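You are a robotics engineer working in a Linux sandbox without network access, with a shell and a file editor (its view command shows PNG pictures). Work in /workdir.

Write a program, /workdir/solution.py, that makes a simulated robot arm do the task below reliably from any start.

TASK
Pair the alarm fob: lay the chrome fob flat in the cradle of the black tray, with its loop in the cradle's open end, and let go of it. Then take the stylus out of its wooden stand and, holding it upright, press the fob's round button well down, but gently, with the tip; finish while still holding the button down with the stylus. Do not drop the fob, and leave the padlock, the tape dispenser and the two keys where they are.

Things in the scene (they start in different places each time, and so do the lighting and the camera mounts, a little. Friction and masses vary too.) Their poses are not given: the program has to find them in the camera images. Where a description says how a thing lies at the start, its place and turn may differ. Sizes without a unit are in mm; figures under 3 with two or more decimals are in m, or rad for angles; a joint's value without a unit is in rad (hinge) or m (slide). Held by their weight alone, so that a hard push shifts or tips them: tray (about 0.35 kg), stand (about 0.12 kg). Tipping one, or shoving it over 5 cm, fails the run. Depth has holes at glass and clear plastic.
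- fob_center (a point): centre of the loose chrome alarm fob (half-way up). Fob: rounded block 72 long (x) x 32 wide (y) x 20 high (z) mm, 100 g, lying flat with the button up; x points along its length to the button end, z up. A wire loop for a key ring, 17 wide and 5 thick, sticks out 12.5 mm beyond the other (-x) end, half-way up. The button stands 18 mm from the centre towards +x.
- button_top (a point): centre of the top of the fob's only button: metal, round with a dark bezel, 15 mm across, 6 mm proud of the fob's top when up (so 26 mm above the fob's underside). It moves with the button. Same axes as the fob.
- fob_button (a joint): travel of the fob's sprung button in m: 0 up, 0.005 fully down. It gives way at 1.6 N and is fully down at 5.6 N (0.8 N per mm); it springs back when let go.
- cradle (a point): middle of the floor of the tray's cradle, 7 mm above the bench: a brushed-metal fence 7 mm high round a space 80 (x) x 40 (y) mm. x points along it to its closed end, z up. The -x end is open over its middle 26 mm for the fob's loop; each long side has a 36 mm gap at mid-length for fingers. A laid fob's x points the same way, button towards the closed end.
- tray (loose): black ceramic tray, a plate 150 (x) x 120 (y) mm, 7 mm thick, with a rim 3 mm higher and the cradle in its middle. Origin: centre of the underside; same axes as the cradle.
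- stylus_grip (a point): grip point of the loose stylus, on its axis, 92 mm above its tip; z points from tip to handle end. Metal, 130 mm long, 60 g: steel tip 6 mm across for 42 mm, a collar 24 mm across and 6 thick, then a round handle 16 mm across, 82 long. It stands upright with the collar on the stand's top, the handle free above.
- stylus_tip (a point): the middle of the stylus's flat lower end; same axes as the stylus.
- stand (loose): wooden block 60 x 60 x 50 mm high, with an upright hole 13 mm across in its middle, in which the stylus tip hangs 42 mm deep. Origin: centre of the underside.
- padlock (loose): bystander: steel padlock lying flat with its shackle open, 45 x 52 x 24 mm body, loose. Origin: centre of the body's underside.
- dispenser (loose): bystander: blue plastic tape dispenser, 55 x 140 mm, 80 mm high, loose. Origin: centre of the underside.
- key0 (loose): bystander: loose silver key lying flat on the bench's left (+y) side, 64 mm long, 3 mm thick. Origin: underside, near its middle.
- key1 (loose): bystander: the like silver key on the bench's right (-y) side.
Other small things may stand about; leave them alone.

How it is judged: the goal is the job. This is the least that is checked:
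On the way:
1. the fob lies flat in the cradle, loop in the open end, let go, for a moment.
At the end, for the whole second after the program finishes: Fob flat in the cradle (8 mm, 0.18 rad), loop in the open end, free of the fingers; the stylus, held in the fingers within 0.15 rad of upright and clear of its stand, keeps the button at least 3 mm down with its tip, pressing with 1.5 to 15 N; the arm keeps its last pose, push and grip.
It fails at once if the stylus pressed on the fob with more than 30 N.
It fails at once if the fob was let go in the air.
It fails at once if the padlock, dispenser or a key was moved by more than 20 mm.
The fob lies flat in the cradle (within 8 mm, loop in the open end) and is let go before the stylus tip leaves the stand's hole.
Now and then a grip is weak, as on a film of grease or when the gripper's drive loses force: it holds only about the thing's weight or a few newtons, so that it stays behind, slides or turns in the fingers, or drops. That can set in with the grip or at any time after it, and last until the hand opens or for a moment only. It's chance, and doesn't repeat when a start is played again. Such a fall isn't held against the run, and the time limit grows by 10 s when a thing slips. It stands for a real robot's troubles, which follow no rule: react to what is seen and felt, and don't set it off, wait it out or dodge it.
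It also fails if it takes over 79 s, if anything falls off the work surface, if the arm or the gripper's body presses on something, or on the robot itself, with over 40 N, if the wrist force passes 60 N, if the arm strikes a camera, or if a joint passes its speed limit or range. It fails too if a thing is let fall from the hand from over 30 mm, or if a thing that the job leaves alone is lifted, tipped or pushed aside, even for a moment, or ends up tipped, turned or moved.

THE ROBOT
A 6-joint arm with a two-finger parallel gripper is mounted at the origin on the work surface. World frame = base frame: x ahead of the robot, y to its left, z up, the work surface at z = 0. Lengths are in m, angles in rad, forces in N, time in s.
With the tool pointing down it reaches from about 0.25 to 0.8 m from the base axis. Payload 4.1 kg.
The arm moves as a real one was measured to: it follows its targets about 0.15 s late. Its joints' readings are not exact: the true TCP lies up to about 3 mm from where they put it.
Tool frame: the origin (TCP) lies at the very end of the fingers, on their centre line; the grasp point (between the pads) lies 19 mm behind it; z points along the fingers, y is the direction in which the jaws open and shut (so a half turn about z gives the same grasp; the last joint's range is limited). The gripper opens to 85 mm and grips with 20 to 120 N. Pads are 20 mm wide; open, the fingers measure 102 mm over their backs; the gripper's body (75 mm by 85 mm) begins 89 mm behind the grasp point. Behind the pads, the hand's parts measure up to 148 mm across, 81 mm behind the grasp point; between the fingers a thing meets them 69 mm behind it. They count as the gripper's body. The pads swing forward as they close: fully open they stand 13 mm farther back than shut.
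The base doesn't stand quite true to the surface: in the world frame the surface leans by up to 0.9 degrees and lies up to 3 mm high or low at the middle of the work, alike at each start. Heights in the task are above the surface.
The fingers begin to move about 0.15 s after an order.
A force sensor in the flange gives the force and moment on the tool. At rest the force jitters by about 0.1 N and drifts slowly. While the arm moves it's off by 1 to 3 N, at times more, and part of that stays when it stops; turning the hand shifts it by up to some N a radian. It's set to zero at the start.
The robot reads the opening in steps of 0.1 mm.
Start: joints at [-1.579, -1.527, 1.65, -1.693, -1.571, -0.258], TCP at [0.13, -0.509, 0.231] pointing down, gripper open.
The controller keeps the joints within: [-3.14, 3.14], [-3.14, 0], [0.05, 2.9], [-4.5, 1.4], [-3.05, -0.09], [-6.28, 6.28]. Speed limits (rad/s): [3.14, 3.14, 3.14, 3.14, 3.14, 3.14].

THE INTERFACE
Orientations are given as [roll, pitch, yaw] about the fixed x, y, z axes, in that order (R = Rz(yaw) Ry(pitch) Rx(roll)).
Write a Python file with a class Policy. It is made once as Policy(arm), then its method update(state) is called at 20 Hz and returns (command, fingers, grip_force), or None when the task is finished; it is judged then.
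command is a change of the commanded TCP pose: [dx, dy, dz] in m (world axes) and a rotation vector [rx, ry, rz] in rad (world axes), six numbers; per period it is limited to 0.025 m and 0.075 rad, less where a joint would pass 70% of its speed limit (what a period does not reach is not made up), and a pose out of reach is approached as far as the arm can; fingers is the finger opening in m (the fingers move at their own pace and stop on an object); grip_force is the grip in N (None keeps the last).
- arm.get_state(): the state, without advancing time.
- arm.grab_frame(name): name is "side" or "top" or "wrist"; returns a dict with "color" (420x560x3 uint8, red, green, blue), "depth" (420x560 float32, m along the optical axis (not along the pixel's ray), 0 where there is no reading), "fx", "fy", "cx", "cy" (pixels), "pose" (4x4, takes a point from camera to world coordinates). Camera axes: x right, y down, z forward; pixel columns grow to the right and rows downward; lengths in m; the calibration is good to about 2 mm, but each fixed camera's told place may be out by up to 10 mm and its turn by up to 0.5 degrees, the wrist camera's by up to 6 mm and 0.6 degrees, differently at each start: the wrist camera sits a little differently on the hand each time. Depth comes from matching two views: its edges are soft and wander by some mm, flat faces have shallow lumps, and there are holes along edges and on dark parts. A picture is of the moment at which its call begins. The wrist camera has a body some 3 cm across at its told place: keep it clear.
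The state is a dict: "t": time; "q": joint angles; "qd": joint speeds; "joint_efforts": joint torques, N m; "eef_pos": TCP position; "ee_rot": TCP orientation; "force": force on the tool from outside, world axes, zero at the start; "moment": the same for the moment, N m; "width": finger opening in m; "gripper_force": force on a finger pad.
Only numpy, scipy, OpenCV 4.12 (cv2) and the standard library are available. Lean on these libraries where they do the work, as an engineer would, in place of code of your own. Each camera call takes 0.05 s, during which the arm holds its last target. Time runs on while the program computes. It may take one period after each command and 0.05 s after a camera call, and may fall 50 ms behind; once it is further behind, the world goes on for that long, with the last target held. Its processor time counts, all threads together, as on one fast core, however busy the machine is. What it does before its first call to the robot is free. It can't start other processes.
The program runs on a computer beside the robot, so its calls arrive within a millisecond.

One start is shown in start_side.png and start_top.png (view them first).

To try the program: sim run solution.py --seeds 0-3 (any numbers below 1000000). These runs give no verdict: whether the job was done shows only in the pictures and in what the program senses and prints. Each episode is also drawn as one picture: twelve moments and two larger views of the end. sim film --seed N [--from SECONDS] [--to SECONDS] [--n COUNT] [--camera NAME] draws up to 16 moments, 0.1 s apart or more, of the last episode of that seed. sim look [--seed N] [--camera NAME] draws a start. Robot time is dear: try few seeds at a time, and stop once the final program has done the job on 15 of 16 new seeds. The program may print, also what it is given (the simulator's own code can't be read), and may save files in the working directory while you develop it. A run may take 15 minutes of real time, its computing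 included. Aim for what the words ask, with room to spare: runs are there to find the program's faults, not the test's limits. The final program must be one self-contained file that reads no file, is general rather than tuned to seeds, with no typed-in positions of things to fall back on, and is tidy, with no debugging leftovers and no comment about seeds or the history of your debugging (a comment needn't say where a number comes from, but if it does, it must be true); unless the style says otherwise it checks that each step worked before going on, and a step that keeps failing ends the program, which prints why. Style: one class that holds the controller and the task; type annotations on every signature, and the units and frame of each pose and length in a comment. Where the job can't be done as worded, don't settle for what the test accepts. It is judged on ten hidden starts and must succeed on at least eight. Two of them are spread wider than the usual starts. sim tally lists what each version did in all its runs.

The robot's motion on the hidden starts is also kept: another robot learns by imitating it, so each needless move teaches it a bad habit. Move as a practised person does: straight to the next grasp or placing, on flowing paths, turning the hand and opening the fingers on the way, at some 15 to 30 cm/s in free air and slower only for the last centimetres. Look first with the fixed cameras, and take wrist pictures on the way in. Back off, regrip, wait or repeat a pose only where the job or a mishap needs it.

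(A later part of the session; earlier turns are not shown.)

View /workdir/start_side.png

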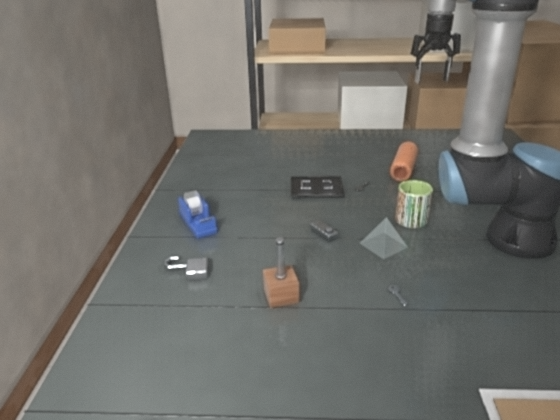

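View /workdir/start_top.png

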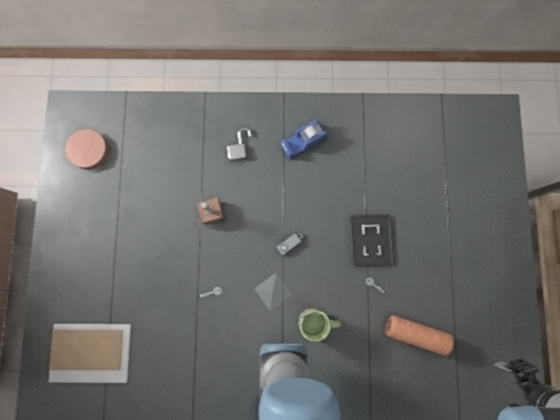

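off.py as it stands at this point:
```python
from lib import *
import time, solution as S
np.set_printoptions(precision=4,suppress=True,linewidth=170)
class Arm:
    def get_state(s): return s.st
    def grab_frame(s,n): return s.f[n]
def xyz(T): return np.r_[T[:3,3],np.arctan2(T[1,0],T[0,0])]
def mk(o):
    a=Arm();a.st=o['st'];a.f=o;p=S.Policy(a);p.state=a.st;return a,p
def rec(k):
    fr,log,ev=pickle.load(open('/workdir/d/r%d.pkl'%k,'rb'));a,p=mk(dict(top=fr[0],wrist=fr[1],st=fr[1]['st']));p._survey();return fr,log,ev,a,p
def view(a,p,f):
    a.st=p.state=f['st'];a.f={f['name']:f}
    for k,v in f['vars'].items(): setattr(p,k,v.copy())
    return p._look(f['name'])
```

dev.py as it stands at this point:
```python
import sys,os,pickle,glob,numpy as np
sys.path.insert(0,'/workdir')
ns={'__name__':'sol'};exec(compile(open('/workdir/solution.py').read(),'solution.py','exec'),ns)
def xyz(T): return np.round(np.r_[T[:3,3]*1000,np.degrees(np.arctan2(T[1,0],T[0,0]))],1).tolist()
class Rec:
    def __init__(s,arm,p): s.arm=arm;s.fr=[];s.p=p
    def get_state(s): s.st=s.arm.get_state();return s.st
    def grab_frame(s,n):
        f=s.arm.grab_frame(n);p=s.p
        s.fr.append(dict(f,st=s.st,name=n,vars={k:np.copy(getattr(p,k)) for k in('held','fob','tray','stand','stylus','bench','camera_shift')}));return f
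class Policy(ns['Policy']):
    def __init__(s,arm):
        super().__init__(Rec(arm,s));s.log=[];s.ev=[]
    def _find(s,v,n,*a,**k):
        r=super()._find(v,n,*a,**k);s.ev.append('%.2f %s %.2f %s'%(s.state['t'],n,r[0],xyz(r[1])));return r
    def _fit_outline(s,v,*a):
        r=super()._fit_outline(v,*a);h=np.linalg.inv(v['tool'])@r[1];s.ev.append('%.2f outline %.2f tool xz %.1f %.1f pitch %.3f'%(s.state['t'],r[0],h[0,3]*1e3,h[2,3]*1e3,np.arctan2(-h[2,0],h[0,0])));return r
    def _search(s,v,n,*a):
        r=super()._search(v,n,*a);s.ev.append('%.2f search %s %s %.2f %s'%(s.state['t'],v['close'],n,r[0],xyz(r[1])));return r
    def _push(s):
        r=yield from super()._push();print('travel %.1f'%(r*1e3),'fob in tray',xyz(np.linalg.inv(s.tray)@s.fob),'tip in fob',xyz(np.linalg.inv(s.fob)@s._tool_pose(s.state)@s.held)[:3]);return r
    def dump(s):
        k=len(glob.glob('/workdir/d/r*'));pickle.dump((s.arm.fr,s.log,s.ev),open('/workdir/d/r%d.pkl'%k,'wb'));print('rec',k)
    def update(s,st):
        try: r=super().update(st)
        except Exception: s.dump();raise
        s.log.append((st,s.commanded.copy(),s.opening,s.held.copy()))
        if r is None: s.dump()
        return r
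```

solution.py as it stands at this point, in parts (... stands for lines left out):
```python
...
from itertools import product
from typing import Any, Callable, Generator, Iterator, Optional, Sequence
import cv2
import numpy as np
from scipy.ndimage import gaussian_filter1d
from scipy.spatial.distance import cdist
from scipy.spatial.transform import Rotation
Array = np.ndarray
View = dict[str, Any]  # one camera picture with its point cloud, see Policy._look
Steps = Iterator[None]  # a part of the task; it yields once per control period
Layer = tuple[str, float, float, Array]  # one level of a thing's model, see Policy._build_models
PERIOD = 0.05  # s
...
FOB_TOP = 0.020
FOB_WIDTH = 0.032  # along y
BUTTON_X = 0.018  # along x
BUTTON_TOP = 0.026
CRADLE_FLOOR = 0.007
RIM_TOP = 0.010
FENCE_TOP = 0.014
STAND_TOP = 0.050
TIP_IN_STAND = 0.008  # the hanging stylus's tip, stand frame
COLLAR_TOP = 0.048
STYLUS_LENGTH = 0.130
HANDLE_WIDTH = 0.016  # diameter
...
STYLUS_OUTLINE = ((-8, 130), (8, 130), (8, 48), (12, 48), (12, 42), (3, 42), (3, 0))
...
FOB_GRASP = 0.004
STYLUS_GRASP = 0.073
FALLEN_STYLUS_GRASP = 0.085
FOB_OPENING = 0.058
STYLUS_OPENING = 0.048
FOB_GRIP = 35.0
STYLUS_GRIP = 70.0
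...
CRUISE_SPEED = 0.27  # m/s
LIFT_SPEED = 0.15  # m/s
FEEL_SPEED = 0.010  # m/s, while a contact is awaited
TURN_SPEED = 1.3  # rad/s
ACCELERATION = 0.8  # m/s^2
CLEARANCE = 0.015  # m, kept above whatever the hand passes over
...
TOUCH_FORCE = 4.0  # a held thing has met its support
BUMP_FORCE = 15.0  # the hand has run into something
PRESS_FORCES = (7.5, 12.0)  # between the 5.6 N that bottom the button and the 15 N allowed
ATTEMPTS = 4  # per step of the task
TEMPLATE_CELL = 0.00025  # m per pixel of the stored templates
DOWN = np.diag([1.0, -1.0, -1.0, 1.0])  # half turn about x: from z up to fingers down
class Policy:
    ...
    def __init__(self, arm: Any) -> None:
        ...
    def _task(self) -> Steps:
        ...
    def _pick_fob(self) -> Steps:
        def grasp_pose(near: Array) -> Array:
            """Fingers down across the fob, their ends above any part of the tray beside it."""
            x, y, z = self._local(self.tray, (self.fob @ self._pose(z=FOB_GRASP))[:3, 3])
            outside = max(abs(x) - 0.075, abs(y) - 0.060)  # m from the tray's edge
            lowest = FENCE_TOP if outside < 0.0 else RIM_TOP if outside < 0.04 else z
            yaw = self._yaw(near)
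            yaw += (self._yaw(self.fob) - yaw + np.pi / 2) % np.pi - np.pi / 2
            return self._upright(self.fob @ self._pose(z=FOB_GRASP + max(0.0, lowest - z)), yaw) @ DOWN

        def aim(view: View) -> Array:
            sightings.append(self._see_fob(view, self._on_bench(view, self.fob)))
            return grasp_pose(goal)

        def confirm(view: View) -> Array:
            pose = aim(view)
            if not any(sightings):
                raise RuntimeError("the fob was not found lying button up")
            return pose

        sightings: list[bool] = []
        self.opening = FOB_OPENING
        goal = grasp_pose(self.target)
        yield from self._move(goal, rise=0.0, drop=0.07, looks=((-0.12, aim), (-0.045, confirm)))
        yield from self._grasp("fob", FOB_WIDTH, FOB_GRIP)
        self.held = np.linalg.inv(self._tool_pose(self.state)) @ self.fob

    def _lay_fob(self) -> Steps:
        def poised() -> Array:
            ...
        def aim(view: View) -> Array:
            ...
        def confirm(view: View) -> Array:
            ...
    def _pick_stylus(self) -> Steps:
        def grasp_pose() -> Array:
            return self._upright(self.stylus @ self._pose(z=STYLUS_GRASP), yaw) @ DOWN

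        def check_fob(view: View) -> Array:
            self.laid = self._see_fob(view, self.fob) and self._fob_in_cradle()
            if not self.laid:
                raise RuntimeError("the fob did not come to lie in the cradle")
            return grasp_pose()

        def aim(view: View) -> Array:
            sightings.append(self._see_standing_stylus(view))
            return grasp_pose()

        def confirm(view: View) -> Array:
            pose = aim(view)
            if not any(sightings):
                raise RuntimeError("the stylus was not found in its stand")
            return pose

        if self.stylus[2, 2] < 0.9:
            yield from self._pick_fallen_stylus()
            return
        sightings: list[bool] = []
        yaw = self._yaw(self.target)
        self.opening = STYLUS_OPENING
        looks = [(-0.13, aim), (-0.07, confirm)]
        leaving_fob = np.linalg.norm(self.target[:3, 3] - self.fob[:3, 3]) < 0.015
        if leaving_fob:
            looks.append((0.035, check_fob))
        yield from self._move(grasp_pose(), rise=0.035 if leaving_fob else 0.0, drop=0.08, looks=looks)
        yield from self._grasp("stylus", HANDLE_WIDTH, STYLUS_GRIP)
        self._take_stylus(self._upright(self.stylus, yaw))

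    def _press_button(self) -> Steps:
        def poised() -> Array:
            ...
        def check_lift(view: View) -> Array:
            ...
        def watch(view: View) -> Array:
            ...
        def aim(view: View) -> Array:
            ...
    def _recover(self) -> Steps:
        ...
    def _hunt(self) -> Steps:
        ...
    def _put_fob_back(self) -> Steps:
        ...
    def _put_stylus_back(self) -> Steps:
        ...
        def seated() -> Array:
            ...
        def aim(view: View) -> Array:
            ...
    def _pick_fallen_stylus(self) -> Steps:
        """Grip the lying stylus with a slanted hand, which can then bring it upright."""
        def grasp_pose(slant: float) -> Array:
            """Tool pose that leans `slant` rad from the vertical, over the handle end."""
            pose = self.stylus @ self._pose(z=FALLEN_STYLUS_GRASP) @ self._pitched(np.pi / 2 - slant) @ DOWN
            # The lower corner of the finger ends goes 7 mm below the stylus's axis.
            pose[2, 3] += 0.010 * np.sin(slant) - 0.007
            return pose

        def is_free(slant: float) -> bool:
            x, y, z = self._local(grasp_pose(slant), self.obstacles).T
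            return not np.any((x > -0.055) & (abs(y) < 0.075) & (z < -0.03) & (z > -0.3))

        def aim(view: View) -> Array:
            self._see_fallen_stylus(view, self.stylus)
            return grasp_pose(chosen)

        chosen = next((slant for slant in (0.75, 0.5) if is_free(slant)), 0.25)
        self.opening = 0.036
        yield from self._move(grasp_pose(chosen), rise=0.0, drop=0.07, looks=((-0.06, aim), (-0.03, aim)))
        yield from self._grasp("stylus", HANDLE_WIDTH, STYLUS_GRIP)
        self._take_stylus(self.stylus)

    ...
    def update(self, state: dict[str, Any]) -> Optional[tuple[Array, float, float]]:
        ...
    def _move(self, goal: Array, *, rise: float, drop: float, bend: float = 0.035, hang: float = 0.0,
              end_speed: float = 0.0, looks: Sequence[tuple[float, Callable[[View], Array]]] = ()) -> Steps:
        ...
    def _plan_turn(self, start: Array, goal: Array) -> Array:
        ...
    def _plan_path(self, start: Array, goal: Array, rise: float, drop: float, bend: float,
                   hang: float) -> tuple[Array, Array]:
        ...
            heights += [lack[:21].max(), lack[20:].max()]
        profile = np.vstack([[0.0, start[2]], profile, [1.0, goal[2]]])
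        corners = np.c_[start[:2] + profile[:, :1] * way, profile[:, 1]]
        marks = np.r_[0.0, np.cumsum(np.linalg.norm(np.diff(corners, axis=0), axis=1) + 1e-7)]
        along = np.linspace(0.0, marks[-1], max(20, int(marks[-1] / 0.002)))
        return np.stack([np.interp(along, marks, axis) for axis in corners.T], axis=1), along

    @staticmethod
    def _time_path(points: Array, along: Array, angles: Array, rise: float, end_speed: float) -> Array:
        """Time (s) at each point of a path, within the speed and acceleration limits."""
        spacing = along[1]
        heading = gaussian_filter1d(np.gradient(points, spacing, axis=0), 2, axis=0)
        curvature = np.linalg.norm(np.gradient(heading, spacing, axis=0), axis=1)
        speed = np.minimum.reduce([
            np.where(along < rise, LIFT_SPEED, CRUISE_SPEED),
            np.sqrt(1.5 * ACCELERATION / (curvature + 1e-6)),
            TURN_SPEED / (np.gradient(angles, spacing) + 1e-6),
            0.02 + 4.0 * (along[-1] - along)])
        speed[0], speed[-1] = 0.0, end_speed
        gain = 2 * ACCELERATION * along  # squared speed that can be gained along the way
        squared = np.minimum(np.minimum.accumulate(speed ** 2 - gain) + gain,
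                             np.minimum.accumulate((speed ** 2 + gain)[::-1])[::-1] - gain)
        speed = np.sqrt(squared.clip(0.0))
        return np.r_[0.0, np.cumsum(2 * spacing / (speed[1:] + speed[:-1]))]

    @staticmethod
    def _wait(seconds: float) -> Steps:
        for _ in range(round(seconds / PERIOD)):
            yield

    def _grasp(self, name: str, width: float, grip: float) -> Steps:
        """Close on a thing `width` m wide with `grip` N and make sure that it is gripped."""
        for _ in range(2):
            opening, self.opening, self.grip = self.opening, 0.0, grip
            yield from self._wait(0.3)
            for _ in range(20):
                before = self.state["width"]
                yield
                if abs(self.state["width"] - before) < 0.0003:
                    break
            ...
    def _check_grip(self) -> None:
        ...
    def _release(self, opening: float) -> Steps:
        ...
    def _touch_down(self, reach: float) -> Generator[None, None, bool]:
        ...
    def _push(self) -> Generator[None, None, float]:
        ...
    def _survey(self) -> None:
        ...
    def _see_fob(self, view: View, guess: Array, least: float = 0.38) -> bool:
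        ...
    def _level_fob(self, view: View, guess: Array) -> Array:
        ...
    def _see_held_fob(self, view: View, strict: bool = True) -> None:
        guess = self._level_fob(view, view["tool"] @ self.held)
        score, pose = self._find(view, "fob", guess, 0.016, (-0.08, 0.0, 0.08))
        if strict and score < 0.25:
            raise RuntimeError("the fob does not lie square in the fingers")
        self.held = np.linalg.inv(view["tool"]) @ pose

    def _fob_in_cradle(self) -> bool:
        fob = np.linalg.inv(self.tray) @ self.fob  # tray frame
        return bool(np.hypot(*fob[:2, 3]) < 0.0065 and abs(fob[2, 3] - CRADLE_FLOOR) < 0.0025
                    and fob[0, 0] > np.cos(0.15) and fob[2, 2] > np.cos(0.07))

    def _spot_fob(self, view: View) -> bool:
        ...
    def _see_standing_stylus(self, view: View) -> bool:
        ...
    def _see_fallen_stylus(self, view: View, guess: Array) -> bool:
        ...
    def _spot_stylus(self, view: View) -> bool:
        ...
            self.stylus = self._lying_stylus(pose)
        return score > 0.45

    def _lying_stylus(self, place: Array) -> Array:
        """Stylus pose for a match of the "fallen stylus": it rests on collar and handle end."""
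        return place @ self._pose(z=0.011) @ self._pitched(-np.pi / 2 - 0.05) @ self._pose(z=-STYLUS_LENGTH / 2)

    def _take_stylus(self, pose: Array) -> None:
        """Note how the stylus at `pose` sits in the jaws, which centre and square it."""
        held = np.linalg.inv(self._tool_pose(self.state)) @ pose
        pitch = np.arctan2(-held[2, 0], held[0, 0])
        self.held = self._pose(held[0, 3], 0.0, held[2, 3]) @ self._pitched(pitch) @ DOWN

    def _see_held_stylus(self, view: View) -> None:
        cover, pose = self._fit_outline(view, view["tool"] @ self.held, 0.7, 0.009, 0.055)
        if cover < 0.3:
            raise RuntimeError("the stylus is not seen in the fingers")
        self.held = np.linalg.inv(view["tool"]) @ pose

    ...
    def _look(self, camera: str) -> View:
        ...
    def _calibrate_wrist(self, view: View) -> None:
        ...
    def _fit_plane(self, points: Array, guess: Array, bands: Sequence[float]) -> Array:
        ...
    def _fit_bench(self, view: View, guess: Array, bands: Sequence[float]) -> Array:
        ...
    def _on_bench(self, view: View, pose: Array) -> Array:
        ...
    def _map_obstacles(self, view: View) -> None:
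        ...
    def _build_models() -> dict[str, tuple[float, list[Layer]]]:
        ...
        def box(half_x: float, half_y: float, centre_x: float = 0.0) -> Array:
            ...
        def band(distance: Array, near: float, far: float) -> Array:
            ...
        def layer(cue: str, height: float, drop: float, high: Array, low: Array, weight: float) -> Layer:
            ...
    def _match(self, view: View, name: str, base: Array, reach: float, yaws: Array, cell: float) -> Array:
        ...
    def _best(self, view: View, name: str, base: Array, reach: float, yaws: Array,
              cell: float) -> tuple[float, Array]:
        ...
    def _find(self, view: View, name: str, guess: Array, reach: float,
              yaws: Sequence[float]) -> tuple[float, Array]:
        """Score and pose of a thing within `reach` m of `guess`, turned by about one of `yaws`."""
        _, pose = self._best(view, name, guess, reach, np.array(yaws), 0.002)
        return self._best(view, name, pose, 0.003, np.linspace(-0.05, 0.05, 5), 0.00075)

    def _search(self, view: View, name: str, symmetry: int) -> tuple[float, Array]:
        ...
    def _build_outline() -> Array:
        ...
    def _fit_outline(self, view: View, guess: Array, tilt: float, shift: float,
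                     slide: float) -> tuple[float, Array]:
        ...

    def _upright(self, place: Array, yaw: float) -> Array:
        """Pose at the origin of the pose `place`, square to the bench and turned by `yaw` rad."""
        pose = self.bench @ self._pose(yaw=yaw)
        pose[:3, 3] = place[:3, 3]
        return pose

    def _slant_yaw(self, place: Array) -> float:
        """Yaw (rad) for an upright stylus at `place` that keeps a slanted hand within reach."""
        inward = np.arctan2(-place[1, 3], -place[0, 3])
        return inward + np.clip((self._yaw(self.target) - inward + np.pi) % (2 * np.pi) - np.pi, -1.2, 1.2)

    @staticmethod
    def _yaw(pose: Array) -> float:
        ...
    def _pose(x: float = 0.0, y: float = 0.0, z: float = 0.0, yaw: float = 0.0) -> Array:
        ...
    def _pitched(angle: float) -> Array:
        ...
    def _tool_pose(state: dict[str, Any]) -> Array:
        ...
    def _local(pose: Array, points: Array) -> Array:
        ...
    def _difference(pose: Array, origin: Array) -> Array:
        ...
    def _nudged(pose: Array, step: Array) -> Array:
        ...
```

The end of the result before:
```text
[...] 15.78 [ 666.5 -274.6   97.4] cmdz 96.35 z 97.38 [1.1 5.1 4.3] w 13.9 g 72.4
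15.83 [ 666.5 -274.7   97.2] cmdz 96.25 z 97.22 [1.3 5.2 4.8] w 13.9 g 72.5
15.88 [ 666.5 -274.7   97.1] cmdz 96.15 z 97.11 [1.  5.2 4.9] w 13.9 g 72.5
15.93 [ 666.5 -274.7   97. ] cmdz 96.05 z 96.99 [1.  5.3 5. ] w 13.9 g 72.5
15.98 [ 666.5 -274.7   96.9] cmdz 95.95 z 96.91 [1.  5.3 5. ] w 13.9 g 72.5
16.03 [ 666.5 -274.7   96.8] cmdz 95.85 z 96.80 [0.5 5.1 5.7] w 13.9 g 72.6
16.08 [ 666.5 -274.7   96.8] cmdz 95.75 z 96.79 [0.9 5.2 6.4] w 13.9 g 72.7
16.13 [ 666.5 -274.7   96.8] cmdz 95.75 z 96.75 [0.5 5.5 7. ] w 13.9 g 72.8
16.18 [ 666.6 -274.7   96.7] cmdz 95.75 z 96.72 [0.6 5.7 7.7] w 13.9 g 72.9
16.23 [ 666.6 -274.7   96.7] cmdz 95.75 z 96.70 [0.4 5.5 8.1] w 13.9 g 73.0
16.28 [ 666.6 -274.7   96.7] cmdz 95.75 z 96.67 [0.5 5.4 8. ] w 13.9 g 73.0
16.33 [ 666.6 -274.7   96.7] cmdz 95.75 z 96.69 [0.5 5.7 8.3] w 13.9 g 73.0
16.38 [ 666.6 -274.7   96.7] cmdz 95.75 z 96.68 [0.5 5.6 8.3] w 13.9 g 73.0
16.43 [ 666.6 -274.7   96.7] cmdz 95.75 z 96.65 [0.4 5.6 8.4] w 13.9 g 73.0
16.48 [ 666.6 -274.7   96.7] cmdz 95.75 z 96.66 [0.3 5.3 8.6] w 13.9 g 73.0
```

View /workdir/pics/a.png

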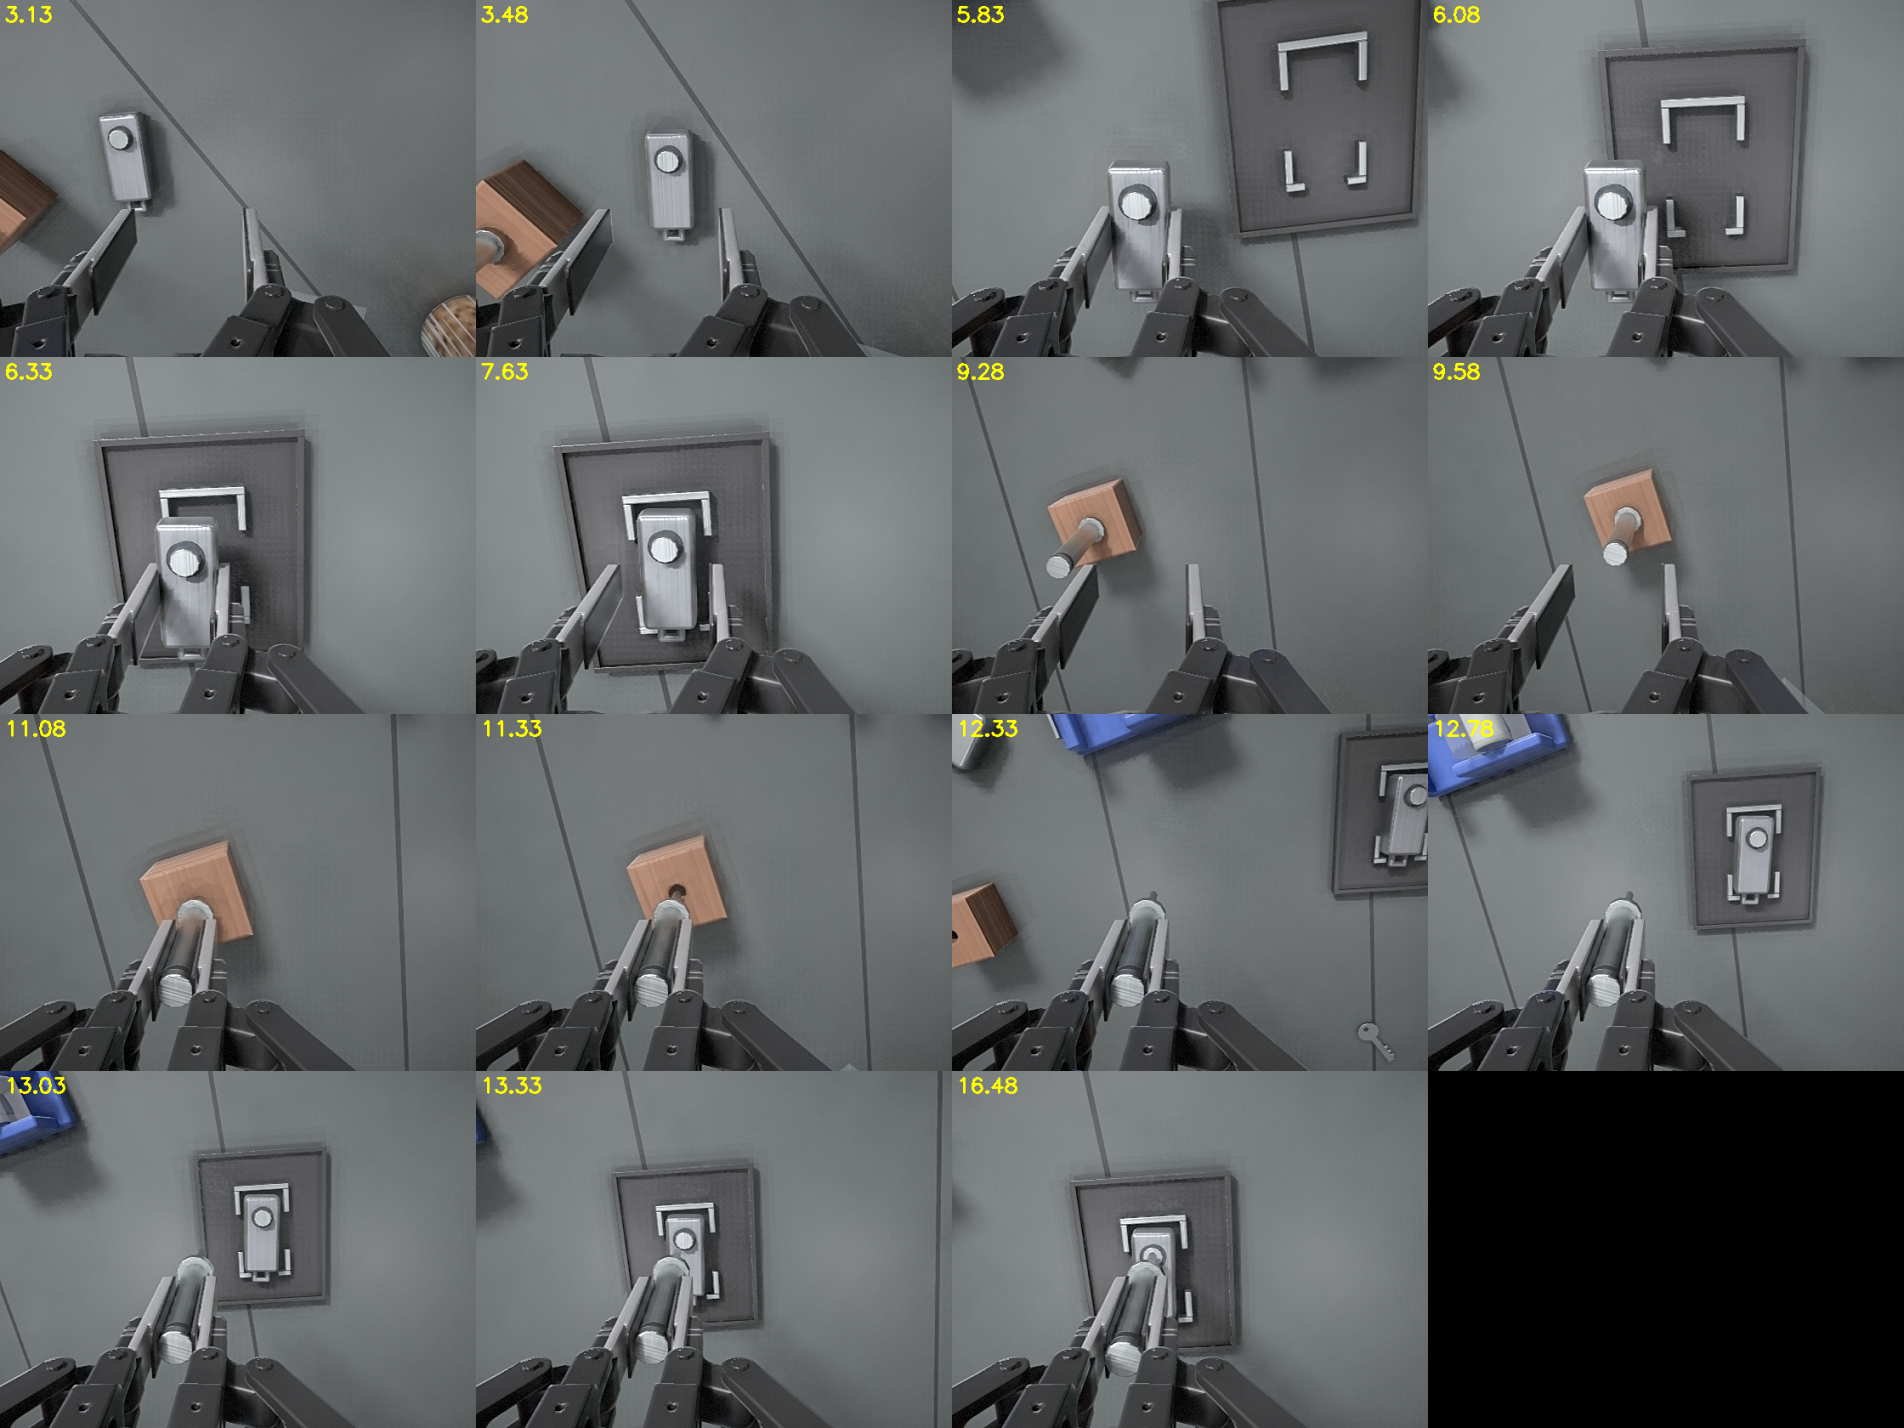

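```bash
cd /workdir; cat > ov.py <<'E'
from off import *
import sys
def draw(im,v,T,pts,c,o):
    P=np.array([v['projection']@T@[*q,1] for q in pts]);uv=(P[:,:2]/P[:,2:]-o+.5)*2.5-.5
    for u in uv: cv2.circle(im,tuple(np.round(u*16).astype(int)),14,c,-1,cv2.LINE_AA,4)
def rect(a,b,z): return [(x,s*b,z) for x in np.linspace(-a,a,12) for s in(-1,1)]+[(s*a,y,z) for y in np.linspace(-b,b,6) for s in(-1,1)]
rows=[]
for k in map(int,sys.argv[1:]):
    fr,log,ev,a,p=rec(k);r=[]
    for i in (3,6,7,-4):
        f=fr[i];v=view(a,p,f)
        if i==6: p._see_held_fob(v);T=v['tool']@p.held;print(k,'held',xyz(p.held),p.held[:3,2])
        else: p._see_fob(v,p._on_bench(v,p.fob) if i==3 else p.fob);T=p.fob
        c=v['projection']@T[:,3];o=np.maximum((c[:2]/c[2]).round().astype(int)-[70,100],0)
        im=cv2.resize(f['color'][o[1]:o[1]+200,o[0]:o[0]+140],(350,500),interpolation=cv2.INTER_CUBIC)
        draw(im,v,T,rect(.036,.016,.018)+[(.018+.0075*np.cos(t),.0075*np.sin(t),.026) for t in np.arange(0,6.28,.5)],(255,0,0),o)
        if i!=3: draw(im,v,p.tray,rect(.042,.022,.014),(0,200,0),o)
        r.append(im)
    rows.append(np.hstack(r))
sv('a',np.vstack(rows))
E
python3 ov.py 4 6 2 1
```

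View /workdir/pics/a.png

```text
4 held [ 0.0006  0.0018  0.0045 -0.075 ] [-0.0092 -0.0038 -1.    ]
6 held [0.0005 0.0002 0.0047 3.1415] [ 0.0048  0.0093 -0.9999]
2 held [ 0.0004  0.0008  0.0047 -0.0001] [ 0.0027 -0.013  -0.9999]
1 held [ 0.0002  0.001   0.004  -3.0915] [ 0.0002  0.0069 -1.    ]
```

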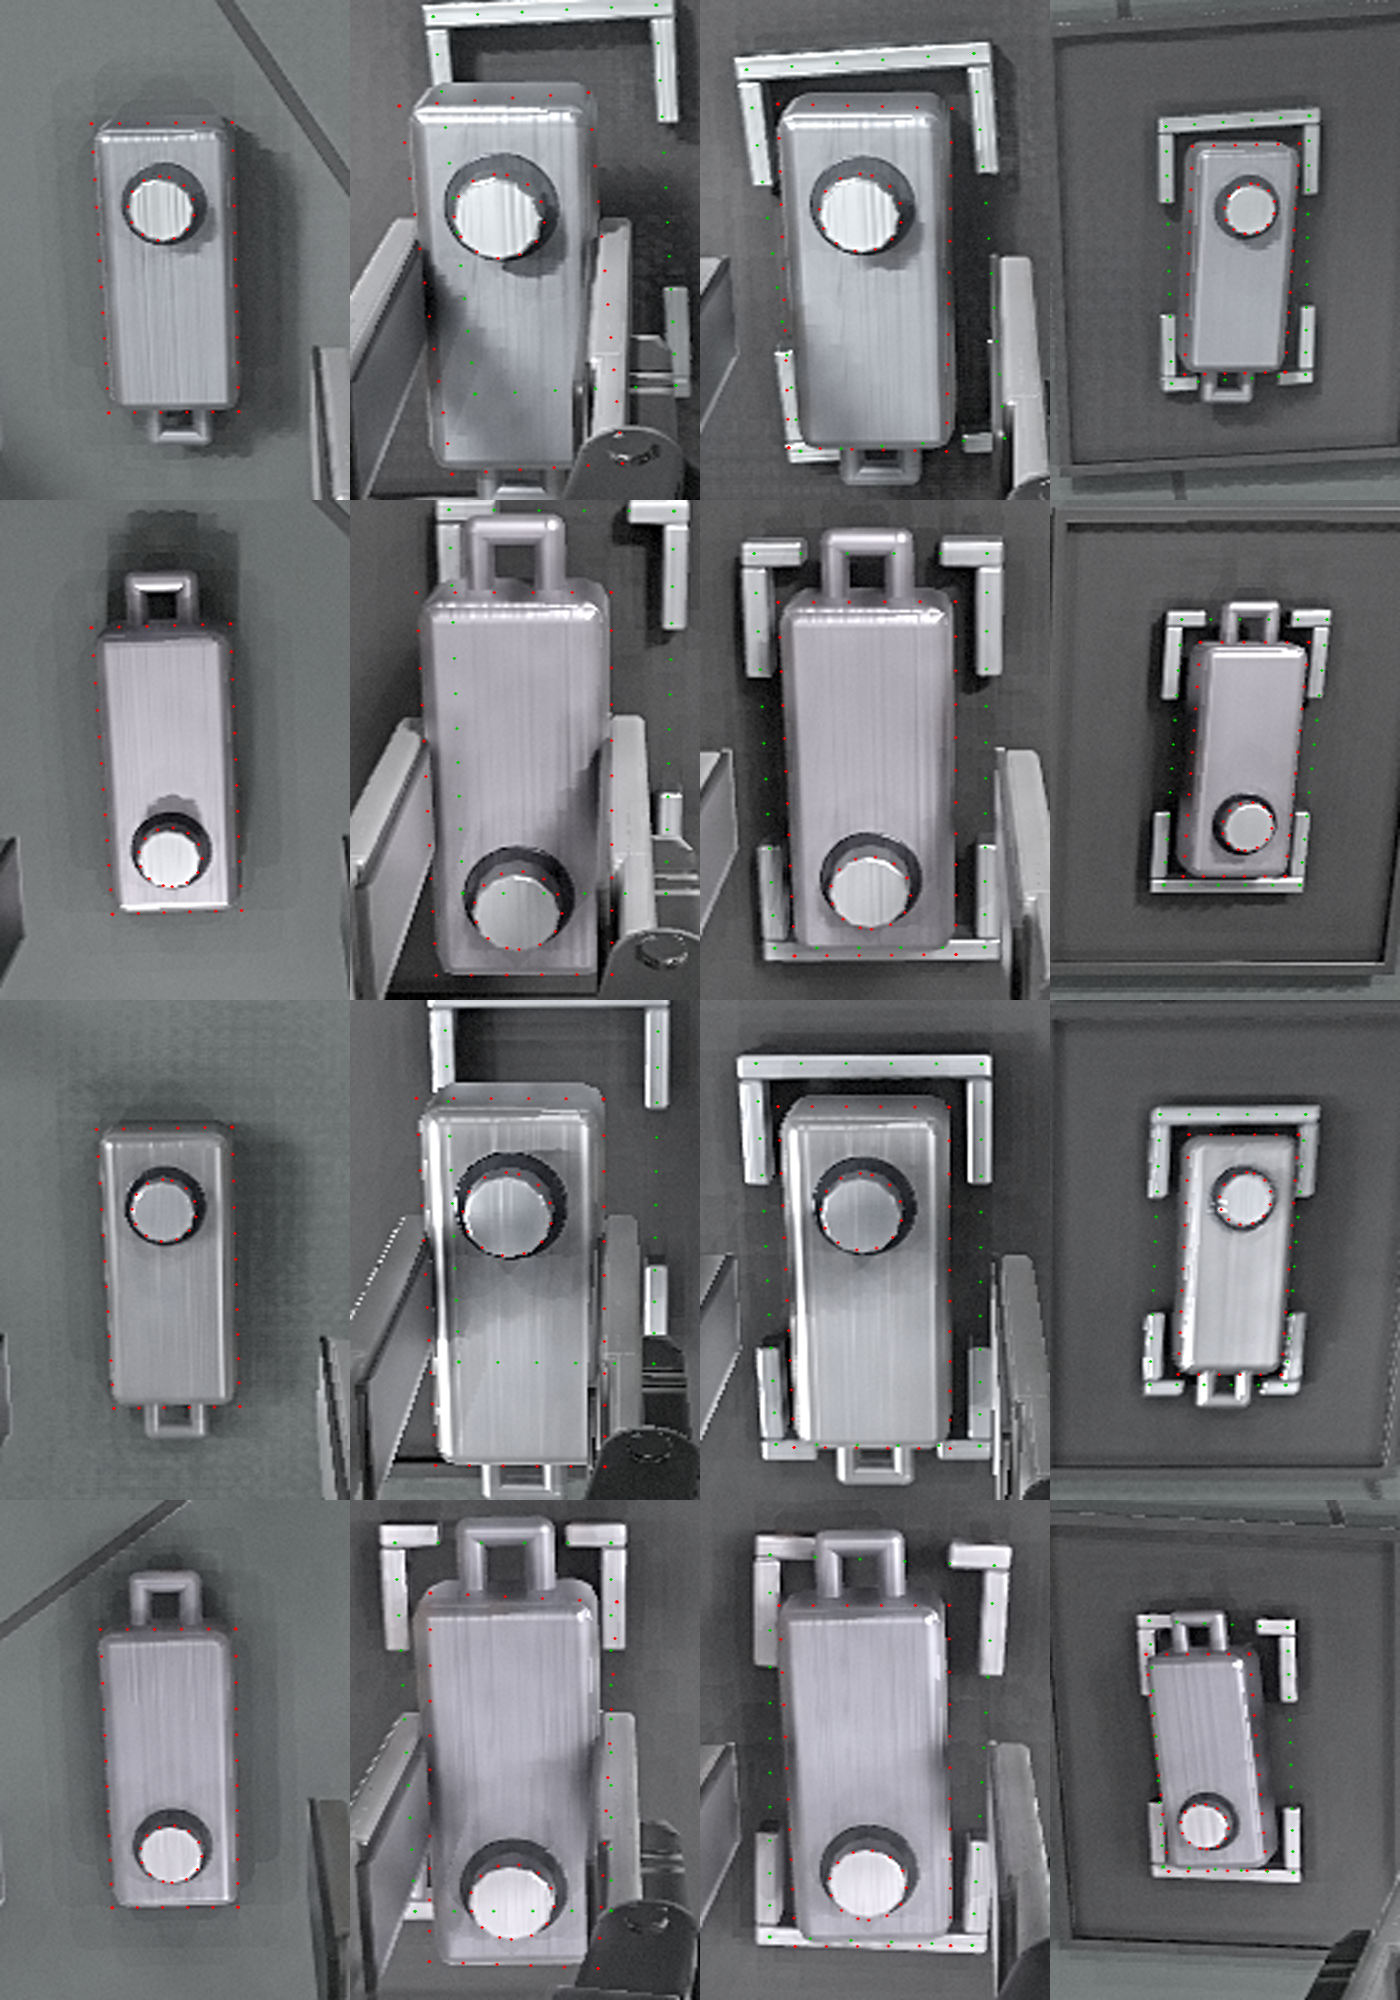

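```bash
cd /workdir; python3 - <<'E'
s=open('solution.py').read()
def rep(a,b):
    global s
    assert s.count(a)==1,(a,s.count(a)); s=s.replace(a,b)
rep('''        self.held = np.linalg.inv(self._tool_pose(self.state)) @ self.fob
''','''        self.held = self._in_jaws(self._tool_pose(self.state), self.fob)
''')
rep('''        self._take_stylus(self._upright(self.stylus, yaw))''','''        self.held = self._in_jaws(self._tool_pose(self.state), self._upright(self.stylus, yaw))''')
rep('''        self._take_stylus(self.stylus)''','''        self.held = self._in_jaws(self._tool_pose(self.state), self.stylus)''')
i=s.index('    def _take_stylus');j=s.index('    def _see_held_stylus');s=s[:i]+s[j:]
rep('''        guess = self._level_fob(view, view["tool"] @ self.held)
        score, pose = self._find(view, "fob", guess, 0.016, (-0.08, 0.0, 0.08))
''','''        guess = self._in_jaws(view["tool"], self._level_fob(view, view["tool"] @ self.held))
        score, pose = self._find(view, "fob", view["tool"] @ guess, 0.016, (0.0,))
''')
rep('''        """Score and pose of a thing within `reach` m of `guess`, turned by about one of `yaws`."""
        _, pose = self._best(view, name, guess, reach, np.array(yaws), 0.002)
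        return self._best(view, name, pose, 0.003, np.linspace(-0.05, 0.05, 5), 0.00075)''','''        """Score and pose of a thing within `reach` m of the pose `guess`.

        It is turned from there by about one of `yaws` (rad), or exactly so if only one is given.
        """
        _, pose = self._best(view, name, guess, reach, np.array(yaws), 0.002)
        turns = np.linspace(-0.06, 0.06, 7) if len(yaws) > 1 else np.zeros(1)
        return self._best(view, name, pose, 0.003, turns, 0.00075)''')
rep('''    def _slant_yaw(''','''    @staticmethod
    def _in_jaws(tool: Array, thing: Array) -> Array:
        """Pose of a gripped thing in the tool frame, centred and squared as the jaws make it."""
        held = np.linalg.inv(tool) @ thing
        y = np.array([0.0, np.sign(held[1, 1]), 0.0])
        z = held[:3, 2] * [1.0, 0.0, 1.0] / np.hypot(held[0, 2], held[2, 2])
        held[:3] = np.c_[np.cross(y, z), y, z, held[:3, 3] * [1.0, 0.0, 1.0]]
        return held

    def _slant_yaw(''')
rep("fob[0, 0] > np.cos(0.15)","fob[0, 0] > np.cos(0.17)")
open('solution.py','w').write(s)
s=open('dev.py').read()
s=s.replace("print('rec',k)","print('rec',k,'weak',[(round(a['t'],1),round(a['gripper_force'])) for (a,*_),(b,*_) in zip(s.log[1:],s.log) if a['gripper_force']>0 and abs(a['gripper_force']-b['gripper_force'])>8 and b['gripper_force']>0 and abs(a['width']-b['width'])<.004][:12])")
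s=s.replace("k=len(glob.glob('/workdir/d/r*'));","k=next(i for i in range(9999) if claim(i));")
s=s.replace("class Rec:","""def claim(i):
    try: os.close(os.open('/workdir/d/r%d.pkl'%i,os.O_CREAT|os.O_EXCL));return True
    except FileExistsError: return False
class Rec:""")
open('dev.py','w').write(s)
E
sim run dev.py --seeds 7-16 | grep -v drawn
```

```text
seed 7: ran (17.71 s, 0.51 s of it while the program computed)
  peaks (forces smoothed over 0.04 s; joint_speed as a share of its limit): {'wrist_N': 9.99, 'joint_speed': 0.26}
  printed:
    travel 5.8 fob in tray [-1.2, -0.9, 7.0, 0.0] tip in fob [18.4, -0.2, 21.0]
    Done: the fob is in its cradle and the stylus holds its button down.
    rec 8 weak []
seed 8: ran (16.27 s, 0.42 s of it while the program computed)
  peaks (forces smoothed over 0.04 s; joint_speed as a share of its limit): {'wrist_N': 9.5, 'joint_speed': 0.22}
  printed:
    travel 13.7 fob in tray [-0.7, -0.7, 7.2, -0.0] tip in fob [18.6, 0.4, 13.2]
    Done: the fob is in its cradle and the stylus holds its button down.
    rec 10 weak [(10.1, 34), (14.1, 72)]
seed 9: ran (18.65 s, 0.5 s of it while the program computed)
  peaks (forces smoothed over 0.04 s; joint_speed as a share of its limit): {'wrist_N': 10.84, 'joint_speed': 0.56}
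  printed:
    travel 5.6 fob in tray [-1.2, 0.7, 7.1, 1.2] tip in fob [18.7, 0.0, 20.3]
    Done: the fob is in its cradle and the stylus holds its button down.
    rec 9 weak []
seed 10: ran (16.83 s, 0.48 s of it while the program computed)
  peaks (forces smoothed over 0.04 s; joint_speed as a share of its limit): {'wrist_N': 12.04, 'joint_speed': 0.55}
  printed:
    travel 5.7 fob in tray [-0.6, 1.5, 7.3, -0.0] tip in fob [18.4, -0.4, 19.8]
    Done: the fob is in its cradle and the stylus holds its button down.
    rec 7 weak [(4.7, 38), (6.2, 20), (6.4, 42)]
seed 11: ran (18.17 s, 0.52 s of it while the program computed)
  peaks (forces smoothed over 0.04 s; joint_speed as a share of its limit): {'wrist_N': 9.05, 'joint_speed': 0.43}
  printed:
    travel 5.8 fob in tray [-0.2, 2.5, 6.7, 0.0] tip in fob [18.4, 0.3, 21.0]
    Done: the fob is in its cradle and the stylus holds its button down.
    rec 12 weak []
seed 12: ran (16.41 s, 0.41 s of it while the program computed)
  peaks (forces smoothed over 0.04 s; joint_speed as a share of its limit): {'wrist_N': 9.02, 'joint_speed': 0.22}
  printed:
    travel 5.8 fob in tray [-0.6, 1.5, 7.1, -0.0] tip in fob [18.4, -0.0, 20.6]
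    Done: the fob is in its cradle and the stylus holds its button down.
    rec 11 weak []
seed 13: ran (15.82 s, 0.38 s of it while the program computed)
  peaks (forces smoothed over 0.04 s; joint_speed as a share of its limit): {'wrist_N': 9.37, 'joint_speed': 0.36}
  printed:
    travel 5.6 fob in tray [0.2, -0.0, 7.4, -0.0] tip in fob [18.6, 0.1, 20.3]
    Done: the fob is in its cradle and the stylus holds its button down.
    rec 13 weak []
seed 14: ran (17.14 s, 0.44 s of it while the program computed)
  peaks (forces smoothed over 0.04 s; joint_speed as a share of its limit): {'wrist_N': 9.55, 'joint_speed': 0.23}
  printed:
    travel 5.8 fob in tray [-0.6, -0.5, 7.7, -0.0] tip in fob [18.5, 0.1, 19.1]
    Done: the fob is in its cradle and the stylus holds its button down.
    rec 14 weak [(4.4, 38)]
seed 15: ran (16.49 s, 0.49 s of it while the program computed)
  peaks (forces smoothed over 0.04 s; joint_speed as a share of its limit): {'wrist_N': 10.74, 'joint_speed': 0.54}
  printed:
    travel 5.4 fob in tray [1.4, -0.7, 7.6, -0.0] tip in fob [18.4, 0.3, 20.4]
    Done: the fob is in its cradle and the stylus holds its button down.
    rec 15 weak []
seed 16: ran (17.09 s, 0.54 s of it while the program computed)
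  peaks (forces smoothed over 0.04 s; joint_speed as a share of its limit): {'wrist_N': 10.78, 'joint_speed': 0.44}
  printed:
    travel 5.6 fob in tray [0.1, 0.8, 7.0, 0.0] tip in fob [18.4, -0.2, 20.2]
    Done: the fob is in its cradle and the stylus holds its button down.
    rec 16 weak []
10 run
```

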